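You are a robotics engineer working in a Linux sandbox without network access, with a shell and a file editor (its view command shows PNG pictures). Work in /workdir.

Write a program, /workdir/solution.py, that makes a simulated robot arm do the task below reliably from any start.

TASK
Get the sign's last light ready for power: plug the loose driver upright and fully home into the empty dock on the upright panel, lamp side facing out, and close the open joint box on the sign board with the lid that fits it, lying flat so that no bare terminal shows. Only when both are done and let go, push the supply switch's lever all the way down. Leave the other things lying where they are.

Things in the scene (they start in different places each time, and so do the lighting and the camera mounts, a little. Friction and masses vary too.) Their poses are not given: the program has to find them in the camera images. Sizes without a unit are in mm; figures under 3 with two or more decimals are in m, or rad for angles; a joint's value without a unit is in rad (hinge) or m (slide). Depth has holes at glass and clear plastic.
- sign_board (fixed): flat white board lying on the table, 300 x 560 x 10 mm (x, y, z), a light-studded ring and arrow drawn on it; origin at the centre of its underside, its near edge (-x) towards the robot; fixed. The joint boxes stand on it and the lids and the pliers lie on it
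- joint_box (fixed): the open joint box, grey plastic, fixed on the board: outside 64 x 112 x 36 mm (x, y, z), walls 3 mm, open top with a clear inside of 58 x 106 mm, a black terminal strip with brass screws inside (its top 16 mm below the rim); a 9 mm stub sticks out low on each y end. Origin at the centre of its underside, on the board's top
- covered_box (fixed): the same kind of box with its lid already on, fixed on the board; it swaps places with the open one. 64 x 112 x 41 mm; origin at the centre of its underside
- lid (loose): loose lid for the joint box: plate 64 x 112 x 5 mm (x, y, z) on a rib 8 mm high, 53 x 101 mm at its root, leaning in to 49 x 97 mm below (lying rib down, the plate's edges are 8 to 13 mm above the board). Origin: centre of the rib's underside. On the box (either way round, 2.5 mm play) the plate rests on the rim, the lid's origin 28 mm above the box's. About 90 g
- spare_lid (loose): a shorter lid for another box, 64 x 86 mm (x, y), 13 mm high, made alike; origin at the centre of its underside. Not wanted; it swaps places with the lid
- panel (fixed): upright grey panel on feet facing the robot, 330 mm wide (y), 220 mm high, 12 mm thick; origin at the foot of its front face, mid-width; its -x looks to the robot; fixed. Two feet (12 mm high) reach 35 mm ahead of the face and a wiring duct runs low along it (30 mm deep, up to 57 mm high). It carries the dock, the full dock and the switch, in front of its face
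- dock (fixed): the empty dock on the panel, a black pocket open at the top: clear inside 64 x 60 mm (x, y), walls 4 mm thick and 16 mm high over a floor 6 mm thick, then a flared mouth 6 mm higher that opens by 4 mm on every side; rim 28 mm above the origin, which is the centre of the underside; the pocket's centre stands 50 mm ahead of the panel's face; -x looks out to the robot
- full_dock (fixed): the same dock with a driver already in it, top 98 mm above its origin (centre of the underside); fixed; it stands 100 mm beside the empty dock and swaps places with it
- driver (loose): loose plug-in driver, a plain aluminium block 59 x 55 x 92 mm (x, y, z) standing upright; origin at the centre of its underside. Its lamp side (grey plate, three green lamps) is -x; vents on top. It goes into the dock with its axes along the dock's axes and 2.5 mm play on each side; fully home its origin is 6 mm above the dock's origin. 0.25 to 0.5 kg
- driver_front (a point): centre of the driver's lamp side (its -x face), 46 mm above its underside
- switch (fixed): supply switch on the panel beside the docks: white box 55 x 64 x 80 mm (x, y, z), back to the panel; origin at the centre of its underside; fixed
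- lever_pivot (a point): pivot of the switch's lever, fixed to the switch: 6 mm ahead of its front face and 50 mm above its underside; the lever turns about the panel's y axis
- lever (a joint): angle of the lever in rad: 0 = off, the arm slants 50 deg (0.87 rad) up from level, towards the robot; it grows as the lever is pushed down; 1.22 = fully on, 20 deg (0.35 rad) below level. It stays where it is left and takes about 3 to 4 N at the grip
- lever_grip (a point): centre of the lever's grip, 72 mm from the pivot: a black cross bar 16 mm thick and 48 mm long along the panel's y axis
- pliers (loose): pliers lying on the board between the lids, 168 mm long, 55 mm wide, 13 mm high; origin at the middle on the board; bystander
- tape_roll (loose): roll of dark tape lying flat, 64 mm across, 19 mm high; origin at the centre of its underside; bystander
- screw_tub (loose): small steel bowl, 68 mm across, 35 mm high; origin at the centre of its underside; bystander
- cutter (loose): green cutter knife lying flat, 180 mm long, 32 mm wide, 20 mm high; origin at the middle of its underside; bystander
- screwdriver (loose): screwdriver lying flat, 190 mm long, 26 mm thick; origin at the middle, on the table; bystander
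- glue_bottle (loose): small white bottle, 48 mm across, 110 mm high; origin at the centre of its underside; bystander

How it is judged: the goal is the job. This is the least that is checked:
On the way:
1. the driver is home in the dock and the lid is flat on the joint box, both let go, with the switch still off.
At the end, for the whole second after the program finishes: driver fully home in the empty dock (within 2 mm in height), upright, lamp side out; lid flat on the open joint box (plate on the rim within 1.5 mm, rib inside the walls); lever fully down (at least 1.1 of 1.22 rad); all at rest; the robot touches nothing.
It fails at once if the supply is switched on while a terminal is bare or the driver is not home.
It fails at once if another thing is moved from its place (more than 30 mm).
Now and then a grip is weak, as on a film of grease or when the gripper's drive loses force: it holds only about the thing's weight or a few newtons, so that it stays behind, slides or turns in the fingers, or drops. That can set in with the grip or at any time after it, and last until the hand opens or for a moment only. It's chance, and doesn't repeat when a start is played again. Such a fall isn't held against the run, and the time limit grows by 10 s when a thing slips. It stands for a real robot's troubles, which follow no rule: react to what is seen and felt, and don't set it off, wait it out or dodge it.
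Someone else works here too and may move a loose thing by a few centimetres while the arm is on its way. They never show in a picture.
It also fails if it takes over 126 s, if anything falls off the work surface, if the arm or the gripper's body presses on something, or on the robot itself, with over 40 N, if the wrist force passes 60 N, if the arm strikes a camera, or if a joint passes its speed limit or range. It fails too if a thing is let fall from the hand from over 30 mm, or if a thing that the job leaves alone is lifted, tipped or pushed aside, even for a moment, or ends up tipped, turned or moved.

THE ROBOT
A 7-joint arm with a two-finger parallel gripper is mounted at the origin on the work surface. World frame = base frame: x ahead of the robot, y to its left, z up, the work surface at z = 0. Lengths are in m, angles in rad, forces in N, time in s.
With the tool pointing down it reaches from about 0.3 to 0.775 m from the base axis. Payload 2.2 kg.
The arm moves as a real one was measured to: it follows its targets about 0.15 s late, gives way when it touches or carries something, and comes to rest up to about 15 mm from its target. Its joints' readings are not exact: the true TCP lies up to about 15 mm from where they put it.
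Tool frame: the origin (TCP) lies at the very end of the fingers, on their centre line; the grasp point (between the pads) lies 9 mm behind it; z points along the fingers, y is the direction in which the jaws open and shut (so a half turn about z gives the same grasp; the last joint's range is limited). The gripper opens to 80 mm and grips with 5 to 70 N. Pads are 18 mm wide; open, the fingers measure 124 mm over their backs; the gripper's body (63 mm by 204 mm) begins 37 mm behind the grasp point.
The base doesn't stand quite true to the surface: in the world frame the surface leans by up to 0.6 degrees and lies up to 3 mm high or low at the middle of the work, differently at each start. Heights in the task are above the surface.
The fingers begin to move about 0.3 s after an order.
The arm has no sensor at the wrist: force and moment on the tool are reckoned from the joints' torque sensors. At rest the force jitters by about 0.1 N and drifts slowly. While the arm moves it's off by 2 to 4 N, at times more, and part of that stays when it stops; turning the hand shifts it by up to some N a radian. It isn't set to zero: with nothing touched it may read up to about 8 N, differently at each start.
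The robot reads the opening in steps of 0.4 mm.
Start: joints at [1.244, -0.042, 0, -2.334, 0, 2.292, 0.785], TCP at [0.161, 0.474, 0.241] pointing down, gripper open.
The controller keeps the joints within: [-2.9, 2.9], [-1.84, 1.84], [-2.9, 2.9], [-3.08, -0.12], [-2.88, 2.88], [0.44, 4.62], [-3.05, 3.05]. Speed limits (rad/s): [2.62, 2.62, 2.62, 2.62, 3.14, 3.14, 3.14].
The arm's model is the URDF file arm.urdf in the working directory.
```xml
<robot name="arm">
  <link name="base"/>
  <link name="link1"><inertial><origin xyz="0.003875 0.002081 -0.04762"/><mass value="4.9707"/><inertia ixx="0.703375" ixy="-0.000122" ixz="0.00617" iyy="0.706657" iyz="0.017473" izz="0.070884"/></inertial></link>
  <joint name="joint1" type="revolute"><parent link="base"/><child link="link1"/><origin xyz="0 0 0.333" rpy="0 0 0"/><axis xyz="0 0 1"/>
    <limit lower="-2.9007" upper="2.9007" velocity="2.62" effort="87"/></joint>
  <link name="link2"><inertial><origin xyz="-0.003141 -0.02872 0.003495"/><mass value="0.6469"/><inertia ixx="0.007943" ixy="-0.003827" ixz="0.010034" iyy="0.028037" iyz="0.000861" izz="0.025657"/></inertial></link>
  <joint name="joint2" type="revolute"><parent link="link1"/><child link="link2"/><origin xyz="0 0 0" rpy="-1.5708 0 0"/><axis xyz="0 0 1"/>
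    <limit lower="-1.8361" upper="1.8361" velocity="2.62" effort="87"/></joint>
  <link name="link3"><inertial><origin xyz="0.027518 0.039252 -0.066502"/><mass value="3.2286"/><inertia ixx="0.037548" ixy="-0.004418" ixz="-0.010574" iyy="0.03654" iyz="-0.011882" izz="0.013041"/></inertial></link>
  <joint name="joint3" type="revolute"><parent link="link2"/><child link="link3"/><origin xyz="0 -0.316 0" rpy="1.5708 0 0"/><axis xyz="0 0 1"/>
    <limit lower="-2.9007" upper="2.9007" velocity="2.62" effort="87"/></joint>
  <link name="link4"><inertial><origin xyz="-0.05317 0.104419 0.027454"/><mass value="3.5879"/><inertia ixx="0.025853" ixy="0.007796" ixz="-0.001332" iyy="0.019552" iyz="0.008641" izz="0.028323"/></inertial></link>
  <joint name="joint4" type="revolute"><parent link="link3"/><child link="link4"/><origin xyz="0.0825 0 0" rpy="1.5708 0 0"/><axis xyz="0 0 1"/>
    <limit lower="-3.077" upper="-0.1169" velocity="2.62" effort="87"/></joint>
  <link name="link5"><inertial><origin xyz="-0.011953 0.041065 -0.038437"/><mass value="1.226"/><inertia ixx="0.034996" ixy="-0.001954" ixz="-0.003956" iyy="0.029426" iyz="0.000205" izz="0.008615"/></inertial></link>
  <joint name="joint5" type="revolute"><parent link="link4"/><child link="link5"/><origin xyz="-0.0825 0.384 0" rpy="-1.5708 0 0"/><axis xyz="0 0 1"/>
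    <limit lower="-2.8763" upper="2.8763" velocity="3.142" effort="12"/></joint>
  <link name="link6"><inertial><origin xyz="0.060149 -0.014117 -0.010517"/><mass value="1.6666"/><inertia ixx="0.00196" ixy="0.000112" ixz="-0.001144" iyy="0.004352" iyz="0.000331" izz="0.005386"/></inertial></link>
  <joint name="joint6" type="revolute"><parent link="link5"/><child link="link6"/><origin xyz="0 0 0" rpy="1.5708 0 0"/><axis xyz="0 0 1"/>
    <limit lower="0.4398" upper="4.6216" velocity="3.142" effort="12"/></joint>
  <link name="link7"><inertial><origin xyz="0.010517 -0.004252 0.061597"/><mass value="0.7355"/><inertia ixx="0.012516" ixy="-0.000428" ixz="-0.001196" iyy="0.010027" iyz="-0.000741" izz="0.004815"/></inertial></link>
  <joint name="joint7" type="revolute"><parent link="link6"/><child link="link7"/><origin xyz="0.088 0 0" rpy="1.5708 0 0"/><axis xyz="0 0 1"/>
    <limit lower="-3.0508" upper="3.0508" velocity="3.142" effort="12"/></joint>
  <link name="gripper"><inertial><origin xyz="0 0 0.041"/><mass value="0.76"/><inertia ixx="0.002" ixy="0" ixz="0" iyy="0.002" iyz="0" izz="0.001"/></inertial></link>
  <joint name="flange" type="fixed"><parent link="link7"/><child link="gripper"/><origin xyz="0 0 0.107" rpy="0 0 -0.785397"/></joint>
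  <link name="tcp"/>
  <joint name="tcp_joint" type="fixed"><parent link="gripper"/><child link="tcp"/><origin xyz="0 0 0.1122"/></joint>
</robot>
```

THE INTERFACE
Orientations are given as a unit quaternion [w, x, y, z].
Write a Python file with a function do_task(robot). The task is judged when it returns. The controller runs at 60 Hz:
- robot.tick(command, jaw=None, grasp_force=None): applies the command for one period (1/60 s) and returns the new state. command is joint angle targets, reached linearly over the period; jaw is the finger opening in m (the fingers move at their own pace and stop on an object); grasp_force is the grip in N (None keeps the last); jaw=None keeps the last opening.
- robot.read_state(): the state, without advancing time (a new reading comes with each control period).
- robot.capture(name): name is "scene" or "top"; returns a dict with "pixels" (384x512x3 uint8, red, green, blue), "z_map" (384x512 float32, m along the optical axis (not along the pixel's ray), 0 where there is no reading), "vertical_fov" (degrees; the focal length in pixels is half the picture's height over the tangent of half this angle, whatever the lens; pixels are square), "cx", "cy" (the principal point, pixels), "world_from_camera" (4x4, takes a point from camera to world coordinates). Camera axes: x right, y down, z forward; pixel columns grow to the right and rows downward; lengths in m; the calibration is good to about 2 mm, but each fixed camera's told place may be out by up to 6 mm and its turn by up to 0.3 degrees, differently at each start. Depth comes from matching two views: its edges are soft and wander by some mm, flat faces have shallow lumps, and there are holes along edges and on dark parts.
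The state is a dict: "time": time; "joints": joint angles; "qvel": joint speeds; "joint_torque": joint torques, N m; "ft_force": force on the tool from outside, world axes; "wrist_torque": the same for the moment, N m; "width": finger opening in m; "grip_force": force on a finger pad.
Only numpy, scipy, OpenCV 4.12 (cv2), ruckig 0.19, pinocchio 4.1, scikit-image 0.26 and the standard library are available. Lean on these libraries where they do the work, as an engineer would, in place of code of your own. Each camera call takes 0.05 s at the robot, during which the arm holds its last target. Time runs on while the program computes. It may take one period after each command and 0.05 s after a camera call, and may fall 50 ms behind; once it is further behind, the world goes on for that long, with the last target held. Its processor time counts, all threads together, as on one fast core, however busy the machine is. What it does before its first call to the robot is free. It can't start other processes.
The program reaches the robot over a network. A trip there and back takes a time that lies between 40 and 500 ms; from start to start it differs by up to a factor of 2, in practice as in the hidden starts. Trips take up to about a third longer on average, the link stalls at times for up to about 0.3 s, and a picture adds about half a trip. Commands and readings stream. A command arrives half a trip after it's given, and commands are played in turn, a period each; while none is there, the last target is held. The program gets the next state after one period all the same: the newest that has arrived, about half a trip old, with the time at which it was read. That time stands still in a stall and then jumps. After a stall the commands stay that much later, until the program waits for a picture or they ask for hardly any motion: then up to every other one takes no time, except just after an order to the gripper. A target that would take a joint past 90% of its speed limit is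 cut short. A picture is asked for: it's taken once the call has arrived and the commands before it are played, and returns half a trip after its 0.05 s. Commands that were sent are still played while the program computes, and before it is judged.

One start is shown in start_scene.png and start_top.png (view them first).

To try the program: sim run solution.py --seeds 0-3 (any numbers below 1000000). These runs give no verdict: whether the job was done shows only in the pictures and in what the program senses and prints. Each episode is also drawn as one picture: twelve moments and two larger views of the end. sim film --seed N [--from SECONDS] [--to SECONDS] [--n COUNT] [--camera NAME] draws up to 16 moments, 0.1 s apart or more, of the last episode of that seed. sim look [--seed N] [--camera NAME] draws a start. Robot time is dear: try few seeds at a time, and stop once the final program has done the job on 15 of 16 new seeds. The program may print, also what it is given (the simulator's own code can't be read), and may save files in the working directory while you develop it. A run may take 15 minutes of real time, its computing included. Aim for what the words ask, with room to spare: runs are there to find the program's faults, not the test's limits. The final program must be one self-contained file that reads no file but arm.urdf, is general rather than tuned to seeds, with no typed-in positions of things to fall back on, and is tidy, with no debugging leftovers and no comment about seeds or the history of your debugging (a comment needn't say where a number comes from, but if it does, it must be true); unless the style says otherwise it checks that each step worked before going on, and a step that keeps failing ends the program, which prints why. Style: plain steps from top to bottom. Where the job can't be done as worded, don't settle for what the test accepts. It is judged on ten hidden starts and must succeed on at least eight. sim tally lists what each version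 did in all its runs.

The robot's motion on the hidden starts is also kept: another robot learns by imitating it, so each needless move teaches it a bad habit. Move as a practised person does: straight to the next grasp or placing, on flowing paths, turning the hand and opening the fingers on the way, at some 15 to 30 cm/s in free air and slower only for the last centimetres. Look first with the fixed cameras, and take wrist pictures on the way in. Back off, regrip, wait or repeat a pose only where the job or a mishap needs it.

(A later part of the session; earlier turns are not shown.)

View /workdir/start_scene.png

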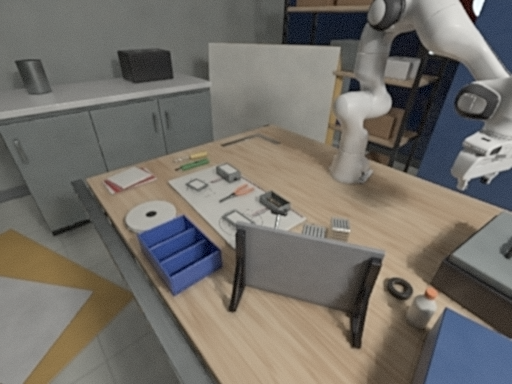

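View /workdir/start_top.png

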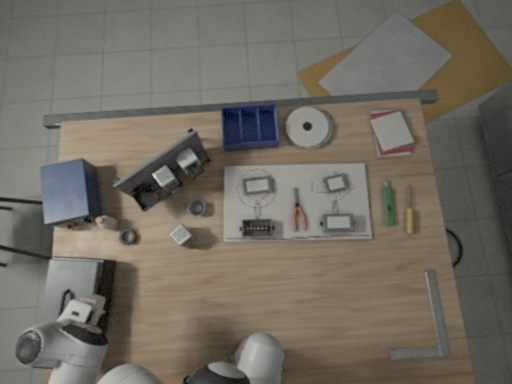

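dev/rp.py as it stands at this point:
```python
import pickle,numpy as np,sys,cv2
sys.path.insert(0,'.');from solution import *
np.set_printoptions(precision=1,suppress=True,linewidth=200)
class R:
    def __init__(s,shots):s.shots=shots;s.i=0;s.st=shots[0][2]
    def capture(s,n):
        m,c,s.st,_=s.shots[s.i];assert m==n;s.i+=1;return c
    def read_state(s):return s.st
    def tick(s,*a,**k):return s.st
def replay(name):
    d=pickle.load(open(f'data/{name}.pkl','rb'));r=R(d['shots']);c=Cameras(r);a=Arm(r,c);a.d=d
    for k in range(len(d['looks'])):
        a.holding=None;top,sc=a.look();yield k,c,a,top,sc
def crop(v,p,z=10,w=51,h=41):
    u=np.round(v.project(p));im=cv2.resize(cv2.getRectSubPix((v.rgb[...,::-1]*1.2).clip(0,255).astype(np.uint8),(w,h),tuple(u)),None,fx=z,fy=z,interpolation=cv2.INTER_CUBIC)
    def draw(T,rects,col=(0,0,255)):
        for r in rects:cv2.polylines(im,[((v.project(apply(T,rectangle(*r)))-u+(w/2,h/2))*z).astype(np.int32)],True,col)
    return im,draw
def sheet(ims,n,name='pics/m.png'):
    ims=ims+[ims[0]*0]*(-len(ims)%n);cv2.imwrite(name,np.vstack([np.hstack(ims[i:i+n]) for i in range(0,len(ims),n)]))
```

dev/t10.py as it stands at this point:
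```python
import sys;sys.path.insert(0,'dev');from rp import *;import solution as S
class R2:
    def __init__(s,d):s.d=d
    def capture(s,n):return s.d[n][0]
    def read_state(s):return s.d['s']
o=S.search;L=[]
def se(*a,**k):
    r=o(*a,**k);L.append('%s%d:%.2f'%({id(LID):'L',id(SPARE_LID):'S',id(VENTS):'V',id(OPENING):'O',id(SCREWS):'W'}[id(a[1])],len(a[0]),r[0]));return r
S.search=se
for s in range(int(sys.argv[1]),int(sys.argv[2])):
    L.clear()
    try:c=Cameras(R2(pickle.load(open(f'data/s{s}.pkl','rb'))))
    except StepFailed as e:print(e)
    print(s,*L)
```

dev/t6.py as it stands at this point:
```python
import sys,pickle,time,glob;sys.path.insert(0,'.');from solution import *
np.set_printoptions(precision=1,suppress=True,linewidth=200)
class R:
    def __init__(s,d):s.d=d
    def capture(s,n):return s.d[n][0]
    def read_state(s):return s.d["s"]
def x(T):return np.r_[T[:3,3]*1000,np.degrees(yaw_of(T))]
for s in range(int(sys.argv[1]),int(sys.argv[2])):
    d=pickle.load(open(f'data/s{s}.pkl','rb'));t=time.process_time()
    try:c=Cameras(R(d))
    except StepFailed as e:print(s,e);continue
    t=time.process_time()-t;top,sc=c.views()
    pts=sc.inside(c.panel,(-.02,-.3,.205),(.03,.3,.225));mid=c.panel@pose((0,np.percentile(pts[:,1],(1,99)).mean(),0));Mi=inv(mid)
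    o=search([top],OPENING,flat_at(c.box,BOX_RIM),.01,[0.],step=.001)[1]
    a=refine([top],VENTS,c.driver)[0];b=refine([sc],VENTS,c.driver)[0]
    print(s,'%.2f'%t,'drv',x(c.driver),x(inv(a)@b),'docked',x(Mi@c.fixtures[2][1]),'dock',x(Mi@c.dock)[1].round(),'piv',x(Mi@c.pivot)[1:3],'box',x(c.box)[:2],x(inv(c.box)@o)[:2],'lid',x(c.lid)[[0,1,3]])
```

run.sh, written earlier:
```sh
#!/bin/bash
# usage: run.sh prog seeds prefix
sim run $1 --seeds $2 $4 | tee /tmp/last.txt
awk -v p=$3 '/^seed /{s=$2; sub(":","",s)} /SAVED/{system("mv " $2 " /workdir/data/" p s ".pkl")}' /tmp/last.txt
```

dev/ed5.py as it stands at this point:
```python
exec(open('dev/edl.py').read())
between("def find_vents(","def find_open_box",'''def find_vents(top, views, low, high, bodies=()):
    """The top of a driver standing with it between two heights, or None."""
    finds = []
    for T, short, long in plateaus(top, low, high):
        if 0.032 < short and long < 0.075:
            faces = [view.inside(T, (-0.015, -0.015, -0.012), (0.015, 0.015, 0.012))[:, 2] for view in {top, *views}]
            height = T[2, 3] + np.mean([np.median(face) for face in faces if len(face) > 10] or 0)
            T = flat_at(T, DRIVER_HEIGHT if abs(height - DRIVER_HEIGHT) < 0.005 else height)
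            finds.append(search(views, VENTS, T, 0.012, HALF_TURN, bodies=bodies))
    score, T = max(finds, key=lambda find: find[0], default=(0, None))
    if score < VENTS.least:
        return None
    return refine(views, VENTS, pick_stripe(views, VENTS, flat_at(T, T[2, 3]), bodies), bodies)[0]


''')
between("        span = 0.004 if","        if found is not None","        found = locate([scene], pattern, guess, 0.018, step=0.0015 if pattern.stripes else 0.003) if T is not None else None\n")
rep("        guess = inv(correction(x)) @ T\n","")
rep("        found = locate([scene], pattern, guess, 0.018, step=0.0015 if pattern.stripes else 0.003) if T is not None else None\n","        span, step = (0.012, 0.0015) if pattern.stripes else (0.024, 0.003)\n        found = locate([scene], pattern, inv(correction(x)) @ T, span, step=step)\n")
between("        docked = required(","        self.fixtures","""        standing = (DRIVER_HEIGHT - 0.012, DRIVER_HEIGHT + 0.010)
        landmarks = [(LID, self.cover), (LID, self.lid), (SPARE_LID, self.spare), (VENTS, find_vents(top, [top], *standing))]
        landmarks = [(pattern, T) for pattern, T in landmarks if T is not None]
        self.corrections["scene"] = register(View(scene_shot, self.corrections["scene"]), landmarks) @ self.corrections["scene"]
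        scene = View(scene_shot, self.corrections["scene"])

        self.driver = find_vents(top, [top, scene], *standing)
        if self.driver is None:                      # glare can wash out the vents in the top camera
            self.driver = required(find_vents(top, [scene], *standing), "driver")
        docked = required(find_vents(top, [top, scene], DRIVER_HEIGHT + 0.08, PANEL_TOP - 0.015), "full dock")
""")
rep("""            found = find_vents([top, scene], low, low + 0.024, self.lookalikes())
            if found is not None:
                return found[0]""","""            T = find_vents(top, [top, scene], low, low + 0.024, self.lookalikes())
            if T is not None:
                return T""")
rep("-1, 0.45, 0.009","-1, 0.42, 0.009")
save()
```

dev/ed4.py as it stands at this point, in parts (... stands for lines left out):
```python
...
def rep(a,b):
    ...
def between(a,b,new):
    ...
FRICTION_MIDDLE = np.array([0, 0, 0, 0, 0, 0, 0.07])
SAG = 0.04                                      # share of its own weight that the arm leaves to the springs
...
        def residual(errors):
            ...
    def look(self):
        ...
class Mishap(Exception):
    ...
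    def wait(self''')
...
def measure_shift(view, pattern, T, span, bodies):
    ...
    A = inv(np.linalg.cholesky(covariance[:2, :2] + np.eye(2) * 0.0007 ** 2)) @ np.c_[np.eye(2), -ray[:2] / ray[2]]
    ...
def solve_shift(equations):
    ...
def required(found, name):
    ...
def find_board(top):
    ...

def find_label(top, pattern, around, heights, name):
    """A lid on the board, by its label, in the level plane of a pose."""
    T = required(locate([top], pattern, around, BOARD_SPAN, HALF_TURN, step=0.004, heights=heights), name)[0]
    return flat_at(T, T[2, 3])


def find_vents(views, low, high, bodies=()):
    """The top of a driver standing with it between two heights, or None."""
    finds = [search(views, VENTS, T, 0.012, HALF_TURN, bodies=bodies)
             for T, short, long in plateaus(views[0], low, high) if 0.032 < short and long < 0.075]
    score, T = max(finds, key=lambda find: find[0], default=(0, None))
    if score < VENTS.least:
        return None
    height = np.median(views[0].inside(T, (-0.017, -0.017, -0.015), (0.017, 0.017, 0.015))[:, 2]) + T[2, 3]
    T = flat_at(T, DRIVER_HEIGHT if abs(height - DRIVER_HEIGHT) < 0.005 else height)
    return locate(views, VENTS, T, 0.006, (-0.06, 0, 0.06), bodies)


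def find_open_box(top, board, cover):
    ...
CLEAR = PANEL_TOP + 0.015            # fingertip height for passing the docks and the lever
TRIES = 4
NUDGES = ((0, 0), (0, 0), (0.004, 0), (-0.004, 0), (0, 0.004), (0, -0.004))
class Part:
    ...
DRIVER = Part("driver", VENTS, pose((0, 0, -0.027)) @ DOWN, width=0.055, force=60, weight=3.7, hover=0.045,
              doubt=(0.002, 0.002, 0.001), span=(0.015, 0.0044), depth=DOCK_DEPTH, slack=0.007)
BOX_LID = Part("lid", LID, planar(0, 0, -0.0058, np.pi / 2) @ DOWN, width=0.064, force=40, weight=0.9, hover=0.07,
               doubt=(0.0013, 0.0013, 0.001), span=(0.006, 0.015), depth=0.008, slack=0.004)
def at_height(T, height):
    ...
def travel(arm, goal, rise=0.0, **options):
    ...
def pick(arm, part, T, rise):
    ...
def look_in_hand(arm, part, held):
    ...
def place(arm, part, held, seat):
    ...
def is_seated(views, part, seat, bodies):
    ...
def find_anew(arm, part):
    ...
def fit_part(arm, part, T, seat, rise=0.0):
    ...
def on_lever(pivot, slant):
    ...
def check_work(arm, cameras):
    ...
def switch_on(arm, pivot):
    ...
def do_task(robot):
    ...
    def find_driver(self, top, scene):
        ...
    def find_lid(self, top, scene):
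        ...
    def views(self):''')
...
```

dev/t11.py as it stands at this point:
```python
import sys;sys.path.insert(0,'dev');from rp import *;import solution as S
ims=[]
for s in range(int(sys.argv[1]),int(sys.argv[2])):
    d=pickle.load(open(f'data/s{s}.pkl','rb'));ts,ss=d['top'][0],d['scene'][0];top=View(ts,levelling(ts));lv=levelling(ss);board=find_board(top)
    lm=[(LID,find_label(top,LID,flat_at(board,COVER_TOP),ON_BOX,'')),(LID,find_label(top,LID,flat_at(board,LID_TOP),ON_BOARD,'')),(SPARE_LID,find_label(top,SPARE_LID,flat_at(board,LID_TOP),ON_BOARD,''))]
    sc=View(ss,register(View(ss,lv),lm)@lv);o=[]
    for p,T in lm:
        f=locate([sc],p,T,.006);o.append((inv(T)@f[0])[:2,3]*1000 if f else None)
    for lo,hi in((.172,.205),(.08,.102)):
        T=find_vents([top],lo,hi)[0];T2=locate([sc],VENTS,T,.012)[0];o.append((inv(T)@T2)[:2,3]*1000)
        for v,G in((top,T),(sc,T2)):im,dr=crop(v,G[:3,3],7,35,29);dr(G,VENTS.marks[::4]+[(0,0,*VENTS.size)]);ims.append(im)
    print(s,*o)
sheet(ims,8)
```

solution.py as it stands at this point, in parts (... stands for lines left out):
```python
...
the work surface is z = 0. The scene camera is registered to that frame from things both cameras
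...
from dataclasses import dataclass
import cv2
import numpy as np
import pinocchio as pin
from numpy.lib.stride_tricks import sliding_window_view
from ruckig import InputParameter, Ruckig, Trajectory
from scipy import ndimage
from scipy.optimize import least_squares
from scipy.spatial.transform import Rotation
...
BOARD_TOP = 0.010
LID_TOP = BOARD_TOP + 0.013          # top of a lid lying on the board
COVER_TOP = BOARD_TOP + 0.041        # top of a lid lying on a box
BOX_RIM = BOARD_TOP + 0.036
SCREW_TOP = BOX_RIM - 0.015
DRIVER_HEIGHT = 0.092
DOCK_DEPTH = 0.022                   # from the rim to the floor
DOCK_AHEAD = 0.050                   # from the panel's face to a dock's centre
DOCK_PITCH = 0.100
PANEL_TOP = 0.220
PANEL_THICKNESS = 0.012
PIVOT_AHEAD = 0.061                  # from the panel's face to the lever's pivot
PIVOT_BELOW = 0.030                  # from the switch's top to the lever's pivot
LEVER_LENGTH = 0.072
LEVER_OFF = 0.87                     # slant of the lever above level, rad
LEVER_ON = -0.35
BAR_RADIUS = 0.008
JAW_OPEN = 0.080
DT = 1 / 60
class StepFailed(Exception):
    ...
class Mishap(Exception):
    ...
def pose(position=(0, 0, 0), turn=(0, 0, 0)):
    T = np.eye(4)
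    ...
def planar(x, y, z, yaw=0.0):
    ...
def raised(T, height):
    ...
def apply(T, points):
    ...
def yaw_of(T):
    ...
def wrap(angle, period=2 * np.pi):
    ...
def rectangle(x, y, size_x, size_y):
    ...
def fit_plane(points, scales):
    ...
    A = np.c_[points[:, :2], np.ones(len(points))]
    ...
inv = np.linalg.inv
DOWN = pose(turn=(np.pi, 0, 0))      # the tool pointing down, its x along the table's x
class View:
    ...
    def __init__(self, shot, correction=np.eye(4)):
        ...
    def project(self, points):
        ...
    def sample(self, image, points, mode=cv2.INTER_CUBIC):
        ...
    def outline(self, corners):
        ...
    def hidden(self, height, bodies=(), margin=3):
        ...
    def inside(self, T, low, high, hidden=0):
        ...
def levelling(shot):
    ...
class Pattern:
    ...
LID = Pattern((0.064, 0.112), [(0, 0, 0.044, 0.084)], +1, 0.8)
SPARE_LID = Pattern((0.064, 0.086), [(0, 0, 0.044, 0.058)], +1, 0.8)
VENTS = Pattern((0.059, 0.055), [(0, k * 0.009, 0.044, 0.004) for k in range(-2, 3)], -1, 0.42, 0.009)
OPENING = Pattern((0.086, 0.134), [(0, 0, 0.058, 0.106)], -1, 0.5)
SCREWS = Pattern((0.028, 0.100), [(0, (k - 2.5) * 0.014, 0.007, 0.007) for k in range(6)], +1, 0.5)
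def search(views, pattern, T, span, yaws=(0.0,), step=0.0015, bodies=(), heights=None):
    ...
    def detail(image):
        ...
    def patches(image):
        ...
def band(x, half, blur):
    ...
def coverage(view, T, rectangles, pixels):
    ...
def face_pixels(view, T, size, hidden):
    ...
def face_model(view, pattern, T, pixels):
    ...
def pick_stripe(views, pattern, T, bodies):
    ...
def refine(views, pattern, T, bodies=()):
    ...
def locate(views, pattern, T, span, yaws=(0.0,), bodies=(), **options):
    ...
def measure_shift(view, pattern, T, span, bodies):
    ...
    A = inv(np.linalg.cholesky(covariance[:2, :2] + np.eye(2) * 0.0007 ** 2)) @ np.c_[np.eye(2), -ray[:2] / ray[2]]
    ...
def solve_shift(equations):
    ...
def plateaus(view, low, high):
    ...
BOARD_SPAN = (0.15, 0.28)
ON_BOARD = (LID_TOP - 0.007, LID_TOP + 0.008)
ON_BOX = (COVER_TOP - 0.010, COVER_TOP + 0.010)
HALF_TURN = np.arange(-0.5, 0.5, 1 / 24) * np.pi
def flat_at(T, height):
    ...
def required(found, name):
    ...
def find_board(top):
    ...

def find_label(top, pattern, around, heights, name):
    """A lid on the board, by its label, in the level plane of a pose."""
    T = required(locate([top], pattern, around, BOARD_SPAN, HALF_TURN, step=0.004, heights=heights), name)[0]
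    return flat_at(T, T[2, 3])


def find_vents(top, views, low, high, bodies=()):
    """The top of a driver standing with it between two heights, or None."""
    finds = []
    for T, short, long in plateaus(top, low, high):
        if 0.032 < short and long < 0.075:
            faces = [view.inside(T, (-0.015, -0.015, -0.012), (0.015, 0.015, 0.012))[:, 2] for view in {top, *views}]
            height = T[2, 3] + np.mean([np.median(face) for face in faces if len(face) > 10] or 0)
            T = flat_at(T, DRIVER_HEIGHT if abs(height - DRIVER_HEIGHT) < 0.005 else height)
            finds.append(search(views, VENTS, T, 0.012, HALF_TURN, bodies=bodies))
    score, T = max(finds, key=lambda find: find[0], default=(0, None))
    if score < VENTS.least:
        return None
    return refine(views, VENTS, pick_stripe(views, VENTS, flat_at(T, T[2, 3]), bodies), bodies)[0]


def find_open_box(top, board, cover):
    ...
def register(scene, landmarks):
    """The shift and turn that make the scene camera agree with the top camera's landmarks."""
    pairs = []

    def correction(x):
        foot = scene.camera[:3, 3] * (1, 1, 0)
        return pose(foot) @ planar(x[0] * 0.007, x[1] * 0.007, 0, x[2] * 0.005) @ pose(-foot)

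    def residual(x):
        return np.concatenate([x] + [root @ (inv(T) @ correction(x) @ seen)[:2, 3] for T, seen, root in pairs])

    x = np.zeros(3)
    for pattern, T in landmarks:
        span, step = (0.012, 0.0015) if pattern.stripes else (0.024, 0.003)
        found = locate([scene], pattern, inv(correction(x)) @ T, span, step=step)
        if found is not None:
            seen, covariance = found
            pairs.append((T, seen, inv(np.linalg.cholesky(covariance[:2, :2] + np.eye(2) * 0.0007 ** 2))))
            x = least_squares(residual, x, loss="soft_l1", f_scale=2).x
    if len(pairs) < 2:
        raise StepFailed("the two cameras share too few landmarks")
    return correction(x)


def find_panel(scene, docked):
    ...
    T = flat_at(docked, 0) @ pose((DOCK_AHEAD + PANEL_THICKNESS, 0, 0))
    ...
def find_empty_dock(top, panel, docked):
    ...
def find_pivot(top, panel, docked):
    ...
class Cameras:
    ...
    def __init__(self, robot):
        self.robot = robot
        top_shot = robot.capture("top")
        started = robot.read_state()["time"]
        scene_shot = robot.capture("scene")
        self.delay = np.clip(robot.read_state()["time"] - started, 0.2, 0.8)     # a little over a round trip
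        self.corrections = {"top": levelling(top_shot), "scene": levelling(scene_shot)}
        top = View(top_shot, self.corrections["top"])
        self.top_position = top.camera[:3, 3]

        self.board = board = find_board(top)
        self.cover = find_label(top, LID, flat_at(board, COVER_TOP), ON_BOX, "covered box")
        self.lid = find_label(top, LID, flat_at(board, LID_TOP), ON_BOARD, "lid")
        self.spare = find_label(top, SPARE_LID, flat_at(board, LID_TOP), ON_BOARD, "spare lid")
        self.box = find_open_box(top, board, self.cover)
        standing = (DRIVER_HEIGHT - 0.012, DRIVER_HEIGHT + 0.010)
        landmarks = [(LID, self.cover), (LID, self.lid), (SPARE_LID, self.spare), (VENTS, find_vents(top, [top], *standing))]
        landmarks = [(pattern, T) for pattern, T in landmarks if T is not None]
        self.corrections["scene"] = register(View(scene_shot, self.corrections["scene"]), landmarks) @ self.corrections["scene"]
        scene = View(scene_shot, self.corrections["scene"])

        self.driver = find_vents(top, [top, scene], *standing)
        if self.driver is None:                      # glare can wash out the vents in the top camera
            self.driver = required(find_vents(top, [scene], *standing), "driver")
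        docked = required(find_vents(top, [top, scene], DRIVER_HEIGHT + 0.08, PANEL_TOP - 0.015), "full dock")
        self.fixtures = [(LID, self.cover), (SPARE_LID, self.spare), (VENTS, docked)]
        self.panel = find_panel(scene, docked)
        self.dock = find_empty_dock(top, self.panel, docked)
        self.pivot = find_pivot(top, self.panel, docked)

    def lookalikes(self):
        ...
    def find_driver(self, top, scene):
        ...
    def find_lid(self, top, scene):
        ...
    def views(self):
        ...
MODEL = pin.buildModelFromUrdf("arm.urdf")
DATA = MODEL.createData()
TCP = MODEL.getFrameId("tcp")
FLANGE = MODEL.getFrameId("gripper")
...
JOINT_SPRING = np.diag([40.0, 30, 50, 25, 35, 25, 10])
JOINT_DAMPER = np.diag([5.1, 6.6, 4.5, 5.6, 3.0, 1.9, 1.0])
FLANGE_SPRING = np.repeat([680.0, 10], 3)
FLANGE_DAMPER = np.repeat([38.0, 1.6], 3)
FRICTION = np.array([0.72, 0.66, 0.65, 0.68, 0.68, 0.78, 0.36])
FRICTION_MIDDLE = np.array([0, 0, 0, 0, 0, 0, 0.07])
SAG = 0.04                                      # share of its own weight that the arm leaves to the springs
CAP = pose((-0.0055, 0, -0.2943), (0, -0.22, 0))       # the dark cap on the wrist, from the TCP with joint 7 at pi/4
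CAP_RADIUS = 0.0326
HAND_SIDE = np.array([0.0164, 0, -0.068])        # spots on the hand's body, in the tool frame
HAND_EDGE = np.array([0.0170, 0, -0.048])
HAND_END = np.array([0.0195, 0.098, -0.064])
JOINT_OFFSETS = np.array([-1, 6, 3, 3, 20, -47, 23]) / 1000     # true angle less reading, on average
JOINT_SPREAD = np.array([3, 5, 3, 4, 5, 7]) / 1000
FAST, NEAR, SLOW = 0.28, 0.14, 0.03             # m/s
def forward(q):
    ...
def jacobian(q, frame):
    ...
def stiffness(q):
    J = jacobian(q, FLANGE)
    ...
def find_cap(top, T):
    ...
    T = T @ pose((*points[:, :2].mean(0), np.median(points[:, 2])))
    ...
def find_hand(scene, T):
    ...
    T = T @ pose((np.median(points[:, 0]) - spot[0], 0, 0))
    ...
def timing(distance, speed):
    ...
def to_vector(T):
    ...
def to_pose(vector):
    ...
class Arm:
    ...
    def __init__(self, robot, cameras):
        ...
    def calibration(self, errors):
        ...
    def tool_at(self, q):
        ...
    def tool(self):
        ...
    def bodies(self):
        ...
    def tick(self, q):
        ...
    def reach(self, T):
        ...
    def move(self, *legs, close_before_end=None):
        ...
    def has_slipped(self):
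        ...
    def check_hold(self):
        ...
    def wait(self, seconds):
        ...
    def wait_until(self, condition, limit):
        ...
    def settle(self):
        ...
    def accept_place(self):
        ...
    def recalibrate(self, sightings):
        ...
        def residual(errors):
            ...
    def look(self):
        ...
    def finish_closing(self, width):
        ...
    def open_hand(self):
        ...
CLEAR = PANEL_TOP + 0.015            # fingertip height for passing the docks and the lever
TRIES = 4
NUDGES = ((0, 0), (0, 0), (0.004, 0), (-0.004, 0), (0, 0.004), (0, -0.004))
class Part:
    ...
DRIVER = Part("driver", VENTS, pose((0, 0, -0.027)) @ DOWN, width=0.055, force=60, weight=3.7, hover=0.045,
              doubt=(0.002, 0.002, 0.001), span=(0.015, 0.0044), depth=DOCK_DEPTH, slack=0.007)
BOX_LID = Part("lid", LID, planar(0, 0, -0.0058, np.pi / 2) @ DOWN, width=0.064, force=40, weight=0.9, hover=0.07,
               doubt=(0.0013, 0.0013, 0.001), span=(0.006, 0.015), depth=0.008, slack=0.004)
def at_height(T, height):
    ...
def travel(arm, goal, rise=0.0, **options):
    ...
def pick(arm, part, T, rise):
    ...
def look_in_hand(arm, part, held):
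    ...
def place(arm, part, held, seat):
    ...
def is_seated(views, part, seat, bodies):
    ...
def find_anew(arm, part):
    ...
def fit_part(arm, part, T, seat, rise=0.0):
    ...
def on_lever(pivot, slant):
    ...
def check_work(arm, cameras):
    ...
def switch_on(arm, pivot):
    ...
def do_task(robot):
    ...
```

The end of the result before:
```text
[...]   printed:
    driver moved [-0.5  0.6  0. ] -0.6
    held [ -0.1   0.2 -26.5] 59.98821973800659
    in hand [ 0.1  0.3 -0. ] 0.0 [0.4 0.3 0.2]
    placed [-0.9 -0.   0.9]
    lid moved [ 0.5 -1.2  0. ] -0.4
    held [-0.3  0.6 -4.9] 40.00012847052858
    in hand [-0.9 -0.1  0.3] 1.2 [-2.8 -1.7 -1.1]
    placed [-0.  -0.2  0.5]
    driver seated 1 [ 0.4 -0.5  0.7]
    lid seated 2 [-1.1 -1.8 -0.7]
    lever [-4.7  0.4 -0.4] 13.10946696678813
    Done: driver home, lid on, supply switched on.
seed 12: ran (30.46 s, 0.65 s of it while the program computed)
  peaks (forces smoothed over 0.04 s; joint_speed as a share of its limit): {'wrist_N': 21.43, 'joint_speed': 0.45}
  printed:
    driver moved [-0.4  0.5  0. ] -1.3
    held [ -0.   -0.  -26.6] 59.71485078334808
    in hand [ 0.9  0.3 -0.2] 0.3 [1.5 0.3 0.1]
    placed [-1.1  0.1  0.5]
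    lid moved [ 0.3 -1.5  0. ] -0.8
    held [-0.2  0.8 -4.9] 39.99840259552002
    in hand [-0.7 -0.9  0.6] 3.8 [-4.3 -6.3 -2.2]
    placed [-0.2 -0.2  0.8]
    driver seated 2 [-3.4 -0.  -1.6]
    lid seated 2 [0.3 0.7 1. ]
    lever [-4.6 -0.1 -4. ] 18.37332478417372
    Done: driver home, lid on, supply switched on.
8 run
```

```bash
cd /workdir; cat > dev/t12.py <<'E'
import sys;sys.path.insert(0,'dev');from rp import *;import solution as S
for s in range(16):
    d=pickle.load(open(f'data/s{s}.pkl','rb'));ts,ss=d['top'][0],d['scene'][0];top=View(ts,levelling(ts));lv=levelling(ss);board=find_board(top)
    lm=[(LID,find_label(top,LID,flat_at(board,COVER_TOP),ON_BOX,'')),(LID,find_label(top,LID,flat_at(board,LID_TOP),ON_BOARD,'')),(SPARE_LID,find_label(top,SPARE_LID,flat_at(board,LID_TOP),ON_BOARD,'')),(VENTS,find_vents(top,[top],.08,.102))]
    sc=View(ss,register(View(ss,lv),lm)@lv);lm.append((VENTS,find_vents(top,[top],.172,.205)));P=[]
    for p,T in lm:
        f=locate([sc],p,T,.0044 if p is VENTS else .006)
        if f:
            ray=sc.camera[:3,3]-T[:3,3];ray[2]=0;ray/=np.linalg.norm(ray);P.append((T[:3,3],f[0][:3,3],np.array([np.cross(ray,[0,0,1]),ray]),np.array([.6,2.5 if p is VENTS else 1.2])))
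    def r(x,sc_,raw=False):
        R=[(w@(apply(planar(x[0]*.007,x[1]*.007,0,x[2]*.005),b)*(1+sc_*x[3]*.005)-a)*1000,sg) for a,b,w,sg in P]
        return np.array([v for v,_ in R]).T if raw else np.concatenate([v/sg for v,sg in R]+[x*.5])
    a=least_squares(r,np.zeros(4),args=(0,));b=least_squares(r,np.zeros(4),args=(1,))
    print(s,'now',*r(np.zeros(4),0,1),'| lsq',r(a.x,0,1)[0],round(a.cost,1),'| scale %.1f'%(b.x[3]*5),round(b.cost,1))
E
python dev/t12.py
```

```text
0 now [-0.   0.4  0.6 -1.2 -0.1] [-0.1  0.  -0.4 -0.4 -0.7] | lsq [-0.   0.2  0.6 -1.   0.2] 2.5 | scale -2.7 1.2
1 now [-0.2  1.   1.  -1.8 -1.9] [-0.  -0.3 -1.  -0.4 -3.1] | lsq [-0.2  1.5  0.3 -1.4 -0.5] 8.6 | scale -5.5 3.2
2 now [ 0.   0.6  1.3 -3.6  0.2] [ 0.4 -0.7 -0.1 -7.2  0.6] | lsq [ 0.2  0.4  1.5 -3.1  0.9] 23.4 | scale -7.3 13.5
3 now [ 0.3  0.4 -0.4  0.1  0. ] [-0.5  0.3  1.1 -0.2  2.9] | lsq [ 0.2  0.3 -0.4  0.2 -0.2] 1.6 | scale 0.7 1.5
4 now [ 0.3  0.4  0.6 -2.1] [-1.   0.   0.3  2. ] | lsq [ 0.2 -0.4  0.9 -0.8] 3.8 | scale -3.9 2.3
5 now [-0.5  0.2 -0.2  0.2  0.1] [ 1.2 -0.8  0.8 -1.4 -3.5] | lsq [-0.3  0.2 -0.   0.3  0.1] 2.6 | scale 1.9 1.7
6 now [-0.8 -0.7  2.7  3.9] [ 1.   1.3 -0.7 -3.6] | lsq [-0.5 -0.7  1.   0.9] 14.4 | scale 6.7 2.1
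7 now [ 0.4  0.1  0.8 -0.6  0.2] [-0.2 -0.3  0.3  0.5  0.5] | lsq [ 0.2 -0.   0.5 -0.6 -0.1] 1.2 | scale -1.9 0.5
8 now [ 0.5  0.4 -0.7 -0.8] [-1.5  0.   1.8 -0.2] | lsq [ 0.1  0.2 -0.4 -0. ] 1.7 | scale -2.5 0.7
9 now [-0.3  0.1 -0.3  0.3 -0.4] [ 0.9  0.4 -0.6 -1.2 -1.4] | lsq [-0.3  0.1 -0.1  0.4 -0.1] 1.0 | scale 1.5 0.6
10 now [ 0.2  0.5  0.4 -1.3  0.1] [-0.1 -0.3 -0.  -1.3  4.9] | lsq [ 0.2  0.4  0.3 -1.1  0.1] 4.3 | scale -3.6 2.0
11 now [ 0.   1.1  2.5 -3.3 -2.4] [-1.6 -0.9  2.3 -1.   1.2] | lsq [-0.3  0.6  2.8 -2.4 -1.1] 28.8 | scale -9.1 6.2
12 now [-0.4  1.1  1.3 -1.9 -1.3] [-0.1 -1.1 -0.1 -1.5 -1.9] | lsq [-0.4  0.4  1.5 -1.5 -0.3] 9.4 | scale -5.8 2.3
13 now [ 0.1 -1.8  1.5  0.9] [ 0.3  2.2 -2.2 -2.3] | lsq [ 0.2 -1.1  1.2 -0. ] 8.9 | scale 7.5 0.6
14 now [-0.7  0.7 -0.4  0.4  0.6] [ 0.4 -0.4  0.9 -0.1 -0.7] | lsq [-0.3  0.3 -0.1  0.2  0.1] 1.5 | scale 1.3 1.0
15 now [ 0.2  1.1 -1.1  0.2] [-1.4 -0.5  0.7  1. ] | lsq [-0.2  0.8 -1.1  0.4] 4.0 | scale -4.2 0.9
```

```bash
cd /workdir; cat > dev/ed6.py <<'E'
exec(open('dev/edl.py').read())
rep("The shift and turn that make","The shift, turn and depth scale that make")
rep("x[2] * 0.005) @ pose(-foot)","x[2] * 0.005) @ np.diag([1 + x[3] * 0.006] * 3 + [1]) @ pose(-foot)")
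rep("    x = np.zeros(3)\n    for pattern, T in landmarks:","    x = np.zeros(4)\n    for pattern, T in landmarks:")
rep("locate([scene], pattern, inv(correction(x)) @ T, span, step=step)","locate([scene], pattern, planar(*(inv(correction(x)) @ T)[:2, 3], T[2, 3], yaw_of(T)), span, step=step)")
rep("def find_vents(top, views, low, high, bodies=()):","def find_vents(views, low, high, bodies=()):");rep("plateaus(top, low, high):\n        if 0.032","plateaus(views[0], low, high):\n        if 0.032");rep("in {top, *views}]","in views]")
rep("            finds.append(search(views, VENTS, T, 0.012, HALF_TURN, bodies=bodies))","            finds += [search([view], VENTS, T, 0.012, HALF_TURN, bodies=bodies) for view in views]")
between("        self.driver = find_vents","        docked =","        self.driver = required(find_vents([top, scene], *standing), \"driver\")\n")
s=s.replace("find_vents(top, [","find_vents([")
save()
E
python dev/ed6.py; export OMP_NUM_THREADS=1 OPENBLAS_NUM_THREADS=1; python dev/t10.py 0 16 | cut -d' ' -f1,7-; python dev/t6.py 0 16; dev/run.sh dev/rec.py 13-24 r | grep -v "look t\|SAVED\|drawn\|printed\|held"
```

```text
0 V1:0.21 V1:0.74 L1:0.97 L1:0.96 S1:0.99 V1:0.78 V1:0.21 V1:0.00 V1:0.74 V1:0.79 V1:0.67 V1:0.89
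1 V1:0.26 V1:0.56 L1:0.97 L1:0.97 S1:0.95 V1:0.71 V1:0.26 V1:0.00 V1:0.56 V1:0.66 V1:0.59 V1:0.86
2 V1:0.26 V1:0.51 L1:0.97 L1:0.95 S1:0.96 V1:0.68 V1:0.26 V1:0.00 V1:0.51 V1:0.75 V1:0.59 V1:0.88
3 V1:0.23 V1:0.58 L1:0.97 L1:0.89 S1:0.96 V1:0.65 V1:0.23 V1:0.00 V1:0.58 V1:0.67 V1:0.54 V1:0.83
4 V1:0.21 V1:0.46 L1:0.97 L1:0.95 S1:0.97 V1:0.44 V1:0.21 V1:0.00 V1:0.46 V1:0.60 V1:0.61 V1:0.92
5 V1:0.22 V1:0.67 L1:0.95 L1:0.97 S1:0.95 V1:0.79 V1:0.22 V1:0.00 V1:0.67 V1:0.87 V1:0.68 V1:0.87
6 V1:0.27 V1:0.66 L1:0.95 L1:0.96 S1:0.32 V1:0.81 V1:0.27 V1:0.00 V1:0.66 V1:0.76 V1:0.67 V1:0.88
7 V1:0.26 V1:0.64 L1:0.97 L1:0.95 S1:0.77 V1:0.80 V1:0.26 V1:0.01 V1:0.64 V1:0.83 V1:0.63 V1:0.86
8 V1:0.24 V1:0.59 L1:0.95 L1:0.94 S1:0.47 V1:0.71 V1:0.24 V1:0.03 V1:0.59 V1:0.72 V1:0.71 V1:0.90
9 V1:0.27 V1:0.71 L1:0.93 L1:0.96 S1:0.95 V1:0.78 V1:0.27 V1:0.00 V1:0.71 V1:0.77 V1:0.64 V1:0.86
10 V1:0.21 V1:0.50 L1:0.98 L1:0.95 S1:0.95 V1:0.75 V1:0.21 V1:0.00 V1:0.50 V1:0.73 V1:0.55 V1:0.89
11 V1:0.26 V1:0.65 L1:0.93 L1:0.94 S1:0.90 V1:0.77 V1:0.26 V1:0.00 V1:0.65 V1:0.80 V1:0.71 V1:0.80
12 V1:0.24 V1:0.64 L1:0.98 L1:0.94 S1:0.97 V1:0.83 V1:0.24 V1:0.00 V1:0.64 V1:0.73 V1:0.62 V1:0.89
13 V1:0.27 V1:0.58 L1:0.97 L1:0.95 S1:0.28 V1:0.76 V1:0.27 V1:0.00 V1:0.58 V1:0.86 V1:0.67 V1:0.91
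14 V1:0.27 V1:0.53 L1:0.95 L1:0.93 S1:0.95 V1:0.71 V1:0.27 V1:0.02 V1:0.53 V1:0.83 V1:0.67 V1:0.83
15 V1:0.28 V1:0.50 L1:0.95 L1:0.95 S1:0.64 V1:0.71 V1:0.28 V1:0.00 V1:0.50 V1:0.68 V1:0.58 V1:0.81
0 0.37 drv [424.8 224.4  92.   35.8] [-0.1  0.4  0.   1.6] docked [-49.7  13.1 186.5  -0. ] dock 113.0 piv [-85.6 132.2] box [ 447.3 -325.6] [ 0. -1.] lid [ 589.8 -331.7    9.4]
1 0.28 drv [415.  224.   92.   19.3] [-0.1  0.5  0.   0.2] docked [-48.8  13.1 187.    0.3] dock 113.0 piv [-93.7 132.3] box [ 451.5 -318.2] [-1. -1.] lid [589.6 -20.4 -10. ]
2 0.35 drv [440.4 242.6  92.   14.3] [-3.8  0.4  0.   2.2] docked [-49.7  13.3 185.9   0.4] dock 113.0 piv [-85.4 138.4] box [ 439.9 -328.3] [-0. -1.] lid [ 601.3 -346.    13.5]
3 0.37 drv [424.5 274.5  92.   30.3] [-0.9  0.3  0.  -0.8] docked [-48.2  11.9 189.1  -0. ] dock 112.0 piv [-92.4 134.7] box [ 444.7 -346.5] [0. 1.] lid [597.8 -33.8  -6.9]
4 0.29 drv [396.3 236.4  92.    7.2] [ 2.7  0.2  0.  -0.3] docked [-47.9  15.1 187.9   0.1] dock 115.0 piv [-89.  132.4] box [ 449.7 -326.3] [0. 0.] lid [ 606.9 -315.    13.3]
5 0.39 drv [401.3 221.6  92.   20.6] [-2.   0.1  0.   2.9] docked [-49.   14.5 186.8  -0.5] dock 114.0 piv [-84.3 131.8] box [449.8 -22.5] [1. 1.] lid [611.2 -18.4  -4.2]
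6 0.39 drv [390.5 281.7  92.   36.4] [-1.7  0.1  0.   1.6] docked [-48.1 113.1 188.   -0.1] dock 13.0 piv [-90.1 129.5] box [455.8 -35.6] [-1.  0.] lid [ 612.5 -327.3  -16.3]
7 0.37 drv [413.8 279.5  92.   29. ] [0.  0.2 0.  0.9] docked [-49.   12.9 188.   -0.1] dock 113.0 piv [-88.8 127.5] box [ 449.7 -320.2] [ 0. -1.] lid [ 598.8 -329.    15.5]
8 0.33 drv [442.3 195.   92.   21.5] [1.2 0.3 0.  2.2] docked [-47.8  13.5 187.1  -0.1] dock 113.0 piv [-93.5 138.6] box [444.8 -25.5] [0. 1.] lid [ 593.8 -309.4   -7.2]
9 0.31 drv [436.  196.1  92.   29.6] [-0.9 -0.1  0.   0.7] docked [-47.1  13.5 189.5  -0. ] dock 114.0 piv [-92.  129.7] box [462.3 -33.5] [-1.  2.] lid [ 629.  -314.6   -4.9]
10 0.38 drv [408.4 200.9  92.   17.4] [-1.5  0.5  0.  -0.8] docked [-44.9  12.4 188.3   0.2] dock 112.0 piv [-87.  133.1] box [ 448.4 -328.7] [ 0. -1.] lid [ 610.3 -329.   -14.3]
11 0.38 drv [401.7 237.8  92.   27.6] [-2.7  0.5  0.   1.2] docked [-47.7 114.4 186.8  -1. ] dock 14.0 piv [-88.6 125.5] box [434.3 -23.4] [1. 0.] lid [ 573.3 -355.5    3.2]
12 0.34 drv [399.7 276.7  92.   29.1] [-1.4  0.2  0.   0.8] docked [-48.5  12.8 187.5   0.2] dock 113.0 piv [-86.7 126.6] box [ 444.4 -308.6] [-2. -1.] lid [ 585.4 -326.6   -2.8]
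13 0.33 drv [428.8 241.3  92.   23.8] [ 3.8 -0.6  0.   1.5] docked [-48.9  13.8 187.9  -0.4] dock 114.0 piv [-81.4 132.7] box [ 462.7 -313.1] [-1. -1.] lid [ 610.2 -310.6   -0.6]
14 0.40 drv [394.5 282.2  92.   11. ] [-0.6  0.1  0.   2.1] docked [-48.8 113.3 186.5  -0.7] dock 13.0 piv [-86.2 124.4] box [447.7 -33.2] [0. 0.] lid [603.   -8.7  -6.9]
15 0.38 drv [435.4 198.5  92.   14.4] [ 0.9  0.4  0.  -0. ] docked [-47.2  14.4 187.8  -0.2] dock 114.0 piv [-90.4 130.8] box [458.5 -20. ] [-1.  0.] lid [ 608.1 -351.7   -6.9]
seed 13: ran (35.32 s, 0.53 s of it while the program computed)
  peaks (forces smoothed over 0.04 s; joint_speed as a share of its limit): {'wrist_N': 19.92, 'joint_speed': 0.43}; upsets: ['driver was moved 32 mm at 2.4 s']
    driver moved [-27.6 -17.6   0. ] 1.5
    in hand [ 1.6  0.1 -0.6] 1.7 [ 3.   0.1 -0.8]
    placed [-1.1  0.3 -0.2]
    lid moved [-0.2  0.   0. ] -0.2
    in hand [-0.8  0.2 -0.4] 2.8 [-4.4 -4.2 -3.2]
    placed [-0.4  0.1  0.2]
    driver seated 2 [ 3.3 -0.7  1.9]
    lid seated 2 [ 0.8  0.  -0.4]
    lever [-4.4 -0.7 -2.8] 15.044369032511474
    Done: driver home, lid on, supply switched on.
seed 14: ran (29.64 s, 0.72 s of it while the program computed)
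  peaks (forces smoothed over 0.04 s; joint_speed as a share of its limit): {'wrist_N': 21.08, 'joint_speed': 0.46}
    driver moved [-0.9 -0.1  0. ] -0.2
    in hand [-0.3 -0.5 -0.1] 0.4 [-2.  -0.7 -1.2]
    placed [-0.3 -0.3  1.1]
    lid moved [-0.4 -0.8  0. ] -0.0
    in hand [ 1.2 -0.2 -0.6] 1.8 [ 2.1 -0.2 -0.5]
    placed [ 0.3 -0.3  0.3]
    driver seated 1 [ 0.6 -1.4  0.6]
    lid seated 2 [ 0.9 -0.4 -0.1]
    lever [-4.8 -0.3 -2.8] 15.684535170228974
    Done: driver home, lid on, supply switched on.
seed 15: ran (34.91 s, 0.46 s of it while the program computed)
  peaks (forces smoothed over 0.04 s; joint_speed as a share of its limit): {'wrist_N': 19.74, 'joint_speed': 0.42}
    driver moved [-0.5 -0.2  0. ] 0.1
    in hand [ 1.   0.  -0.8] 2.1 [-0.7  0.3 -2.8]
    placed [-0.4 -0.3  0.4]
    lid moved [ 0.5 -0.3  0. ] -0.6
    in hand [ 0.4 -0.4 -0.6] 2.0 [-1.8 -3.3 -2.9]
    placed [-0.2  0.1 -0.4]
    driver seated 2 [-3.   0.2 -1.5]
    lid seated 2 [-2.4 -0.1 -0.1]
    lever [-4.7  0.2 -1.3] 14.909255067053964
    Done: driver home, lid on, supply switched on.
seed 16: ran (31.13 s, 0.71 s of it while the program computed)
  peaks (forces smoothed over 0.04 s; joint_speed as a share of its limit): {'wrist_N': 19.86, 'joint_speed': 0.44}; upsets: ['driver was moved 20 mm at 2.1 s']
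    driver moved [20.1 -4.1  0. ] -0.2
    in hand [ 0.3 -0.8 -0.2] 0.3 [ 0.  -0.9 -0.6]
    placed [-0.4 -0.1  2.3]
    lid moved [0.3 0.2 0. ] -0.6
    in hand [-0.2 -0.   0.1] 0.1 [-0.6 -0.3 -0. ]
    placed [-0.2  0.2  0. ]
    driver seated 1 [ 1.5 -1.2  2.2]
    lid seated 2 [-0.2 -0.3  0.1]
    lever [-5.   0.2 -1.6] 16.508700080101804
    Done: driver home, lid on, supply switched on.
seed 17: ran (31.57 s, 0.91 s of it while the program computed)
  peaks (forces smoothed over 0.04 s; joint_speed as a share of its limit): {'wrist_N': 19.17, 'joint_speed': 0.43}
    driver moved [1.2 0.1 0. ] 0.3
    in hand [-2.1  0.1  0.6] 2.3 [-3.8  0.1  0.4]
    placed [-0.9 -0.5  0.8]
    lid moved [0.2 0.1 0. ] -0.1
    in hand [-0.7  0.9 -0.4] 1.7 [-2.2  0.3 -1.4]
    placed [-0.4  0.5  0.5]
    driver seated 1 [ 2.2 -0.9  0.5]
    lid seated 2 [-1.5  1.2 -0.3]
    lever [-4.6  0.1 -1.6] 13.27514151078941
    Done: driver home, lid on, supply switched on.
seed 18: ran (35.53 s, 0.9 s of it while the program computed)
  peaks (forces smoothed over 0.04 s; joint_speed as a share of its limit): {'wrist_N': 20.33, 'joint_speed': 0.42}; upsets: ['driver was moved 35 mm at 3.1 s']
    driver moved [34.6  0.1  0. ] -1.6
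    in hand [-0.6 -0.2  0.3] 0.2 [-0.6 -0.2  0.5]
    placed [-1.1 -0.2 -0.5]
    lid moved [-0.3  0.1  0. ] -0.2
    in hand [-1.1  0.1  0.4] 1.4 [-2.5 -0.9 -0.4]
    placed [-0.4  0.4  2.3]
    driver seated 1 [ 2.3 -0.6  0.1]
    lid seated 2 [-0.8  0.9  0.5]
    lever [-5.  -0.  -2.8] 16.849855616287307
    Done: driver home, lid on, supply switched on.
seed 19: ran (31.97 s, 0.89 s of it while the program computed)
  peaks (forces smoothed over 0.04 s; joint_speed as a share of its limit): {'wrist_N': 20.1, 'joint_speed': 0.46}
    driver moved [0.7 0.7 0. ] -1.8
    in hand [ 1.8 -0.  -0.8] 2.4 [ 3.  -0.1 -1.4]
    placed [-0.5 -0.3 -0.1]
    lid moved [ 0.4 -1.7  0. ] 0.1
    in hand [-0.7 -0.4  0.3] 1.2 [-2.7 -2.2 -1.2]
    placed [ 0.3 -0.4  1.5]
    driver seated 1 [ 0.7 -1.1 -0.3]
    lid seated 2 [-0.6 -0.4 -0.2]
    lever [-4.9 -0.3 -1.7] 15.240165624142588
    Done: driver home, lid on, supply switched on.
seed 20: ran (35.08 s, 0.61 s of it while the program computed)
  peaks (forces smoothed over 0.04 s; joint_speed as a share of its limit): {'wrist_N': 15.23, 'joint_speed': 0.42}; upsets: ['driver was moved 26 mm at 2.8 s']
    driver moved [-12.4  23.5   0. ] -0.2
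    in hand [ 3.  -0.9 -1.1] 4.9 [ 3.7 -0.8 -1.7]
    placed [0.2 0.2 1.4]
    lid moved [0.  0.3 0. ] -0.2
    in hand [-0.8  0.7 -0.3] 1.8 [-3.2 -0.4 -1.7]
    placed [-0.  -0.1 -0.1]
    driver seated 2 [-2.7 -0.1 -0.6]
    lid seated 2 [-0.   1.1  0.2]
    lever [-4.   0.2 -1.3] 13.013118372244493
    Done: driver home, lid on, supply switched on.
seed 21: ran (29.69 s, 0.72 s of it while the program computed)
  peaks (forces smoothed over 0.04 s; joint_speed as a share of its limit): {'wrist_N': 21.95, 'joint_speed': 0.43}
    driver moved [ 1.9 -0.3  0. ] -1.7
    in hand [-1.1 -0.1 -0.4] 3.1 [-6.  -0.3 -3.5]
    placed [-1.1 -0.1  3.1]
    lid moved [-0.3 -0.7  0. ] -0.4
    in hand [ 0.1 -0.4 -0.1] 0.7 [-1.5 -2.2 -1.6]
    placed [ 0.2 -0.2  1.1]
    driver seated 1 [ 1.6 -0.4  0.9]
    lid seated 2 [0.7 0.2 0. ]
    lever [-5.4  0.4 -5.4] 18.625268634635052
    Done: driver home, lid on, supply switched on.
seed 22: ran (30.72 s, 0.54 s of it while the program computed)
  peaks (forces smoothed over 0.04 s; joint_speed as a share of its limit): {'wrist_N': 19.61, 'joint_speed': 0.45}
    driver moved [-1.5 -0.2  0. ] 0.9
    in hand [-1.3  0.3  0.7] 1.4 [-1.   0.2  1.6]
    placed [-1.2 -0.2 -0.4]
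    lid moved [ 0.7 -0.4  0. ] 0.1
    in hand [-1.4  0.3  0.4] 2.8 [-3.9 -0.9 -0.8]
    placed [ 0.3 -0.2  2.5]
    driver seated 2 [-0.4  0.  -1. ]
    lid seated 2 [ 0.5 -0.1 -0. ]
    lever [-5.   0.5 -1.5] 15.001363824865082
    Done: driver home, lid on, supply switched on.
seed 23: ran (32.05 s, 0.67 s of it while the program computed)
  peaks (forces smoothed over 0.04 s; joint_speed as a share of its limit): {'wrist_N': 18.73, 'joint_speed': 0.44}; upsets: ['driver was moved 27 mm at 2.1 s']
    driver moved [26.7  4.7  0. ] 1.2
    in hand [-2.4 -0.2  0.3] 4.3 [-8.  -0.4 -2. ]
    placed [-0.9 -0.1 -0.4]
    lid moved [0.3 0.4 0. ] 0.3
    in hand [-0.6  0.5 -0.3] 1.0 [-2.1 -0.5 -1.1]
    placed [-0.4  0.1 -0.8]
    driver seated 1 [ 2.7 -0.9 -1.8]
    lid seated 2 [ 0.6 -0.8 -0.5]
    lever [-3.7  0.  -1. ] 12.623846035044231
    Done: driver home, lid on, supply switched on.
seed 24: ran (33.13 s, 0.66 s of it while the program computed)
  peaks (forces smoothed over 0.04 s; joint_speed as a share of its limit): {'wrist_N': 20.86, 'joint_speed': 0.39}; upsets: ['driver was moved 35 mm at 2.1 s']
    driver moved [-32.7  -9.5   0. ] 1.3
    in hand [-1.1 -0.7 -0.1] 1.7 [-4.8 -0.9 -2.1]
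    placed [-0.9 -0.2  2. ]
    lid moved [-0.3  0.2  0. ] -0.2
    in hand [-1.5  0.8 -0. ] 3.1 [-3.8 -0.4 -1.1]
    placed [-0.6 -0.2 -0.2]
    driver seated 1 [-0.1 -0.8  0.6]
    lid seated 2 [-0.3 -1.   0.2]
    lever [-4.4  0.2 -2.1] 13.487037536231082
    Done: driver home, lid on, supply switched on.
12 run
```

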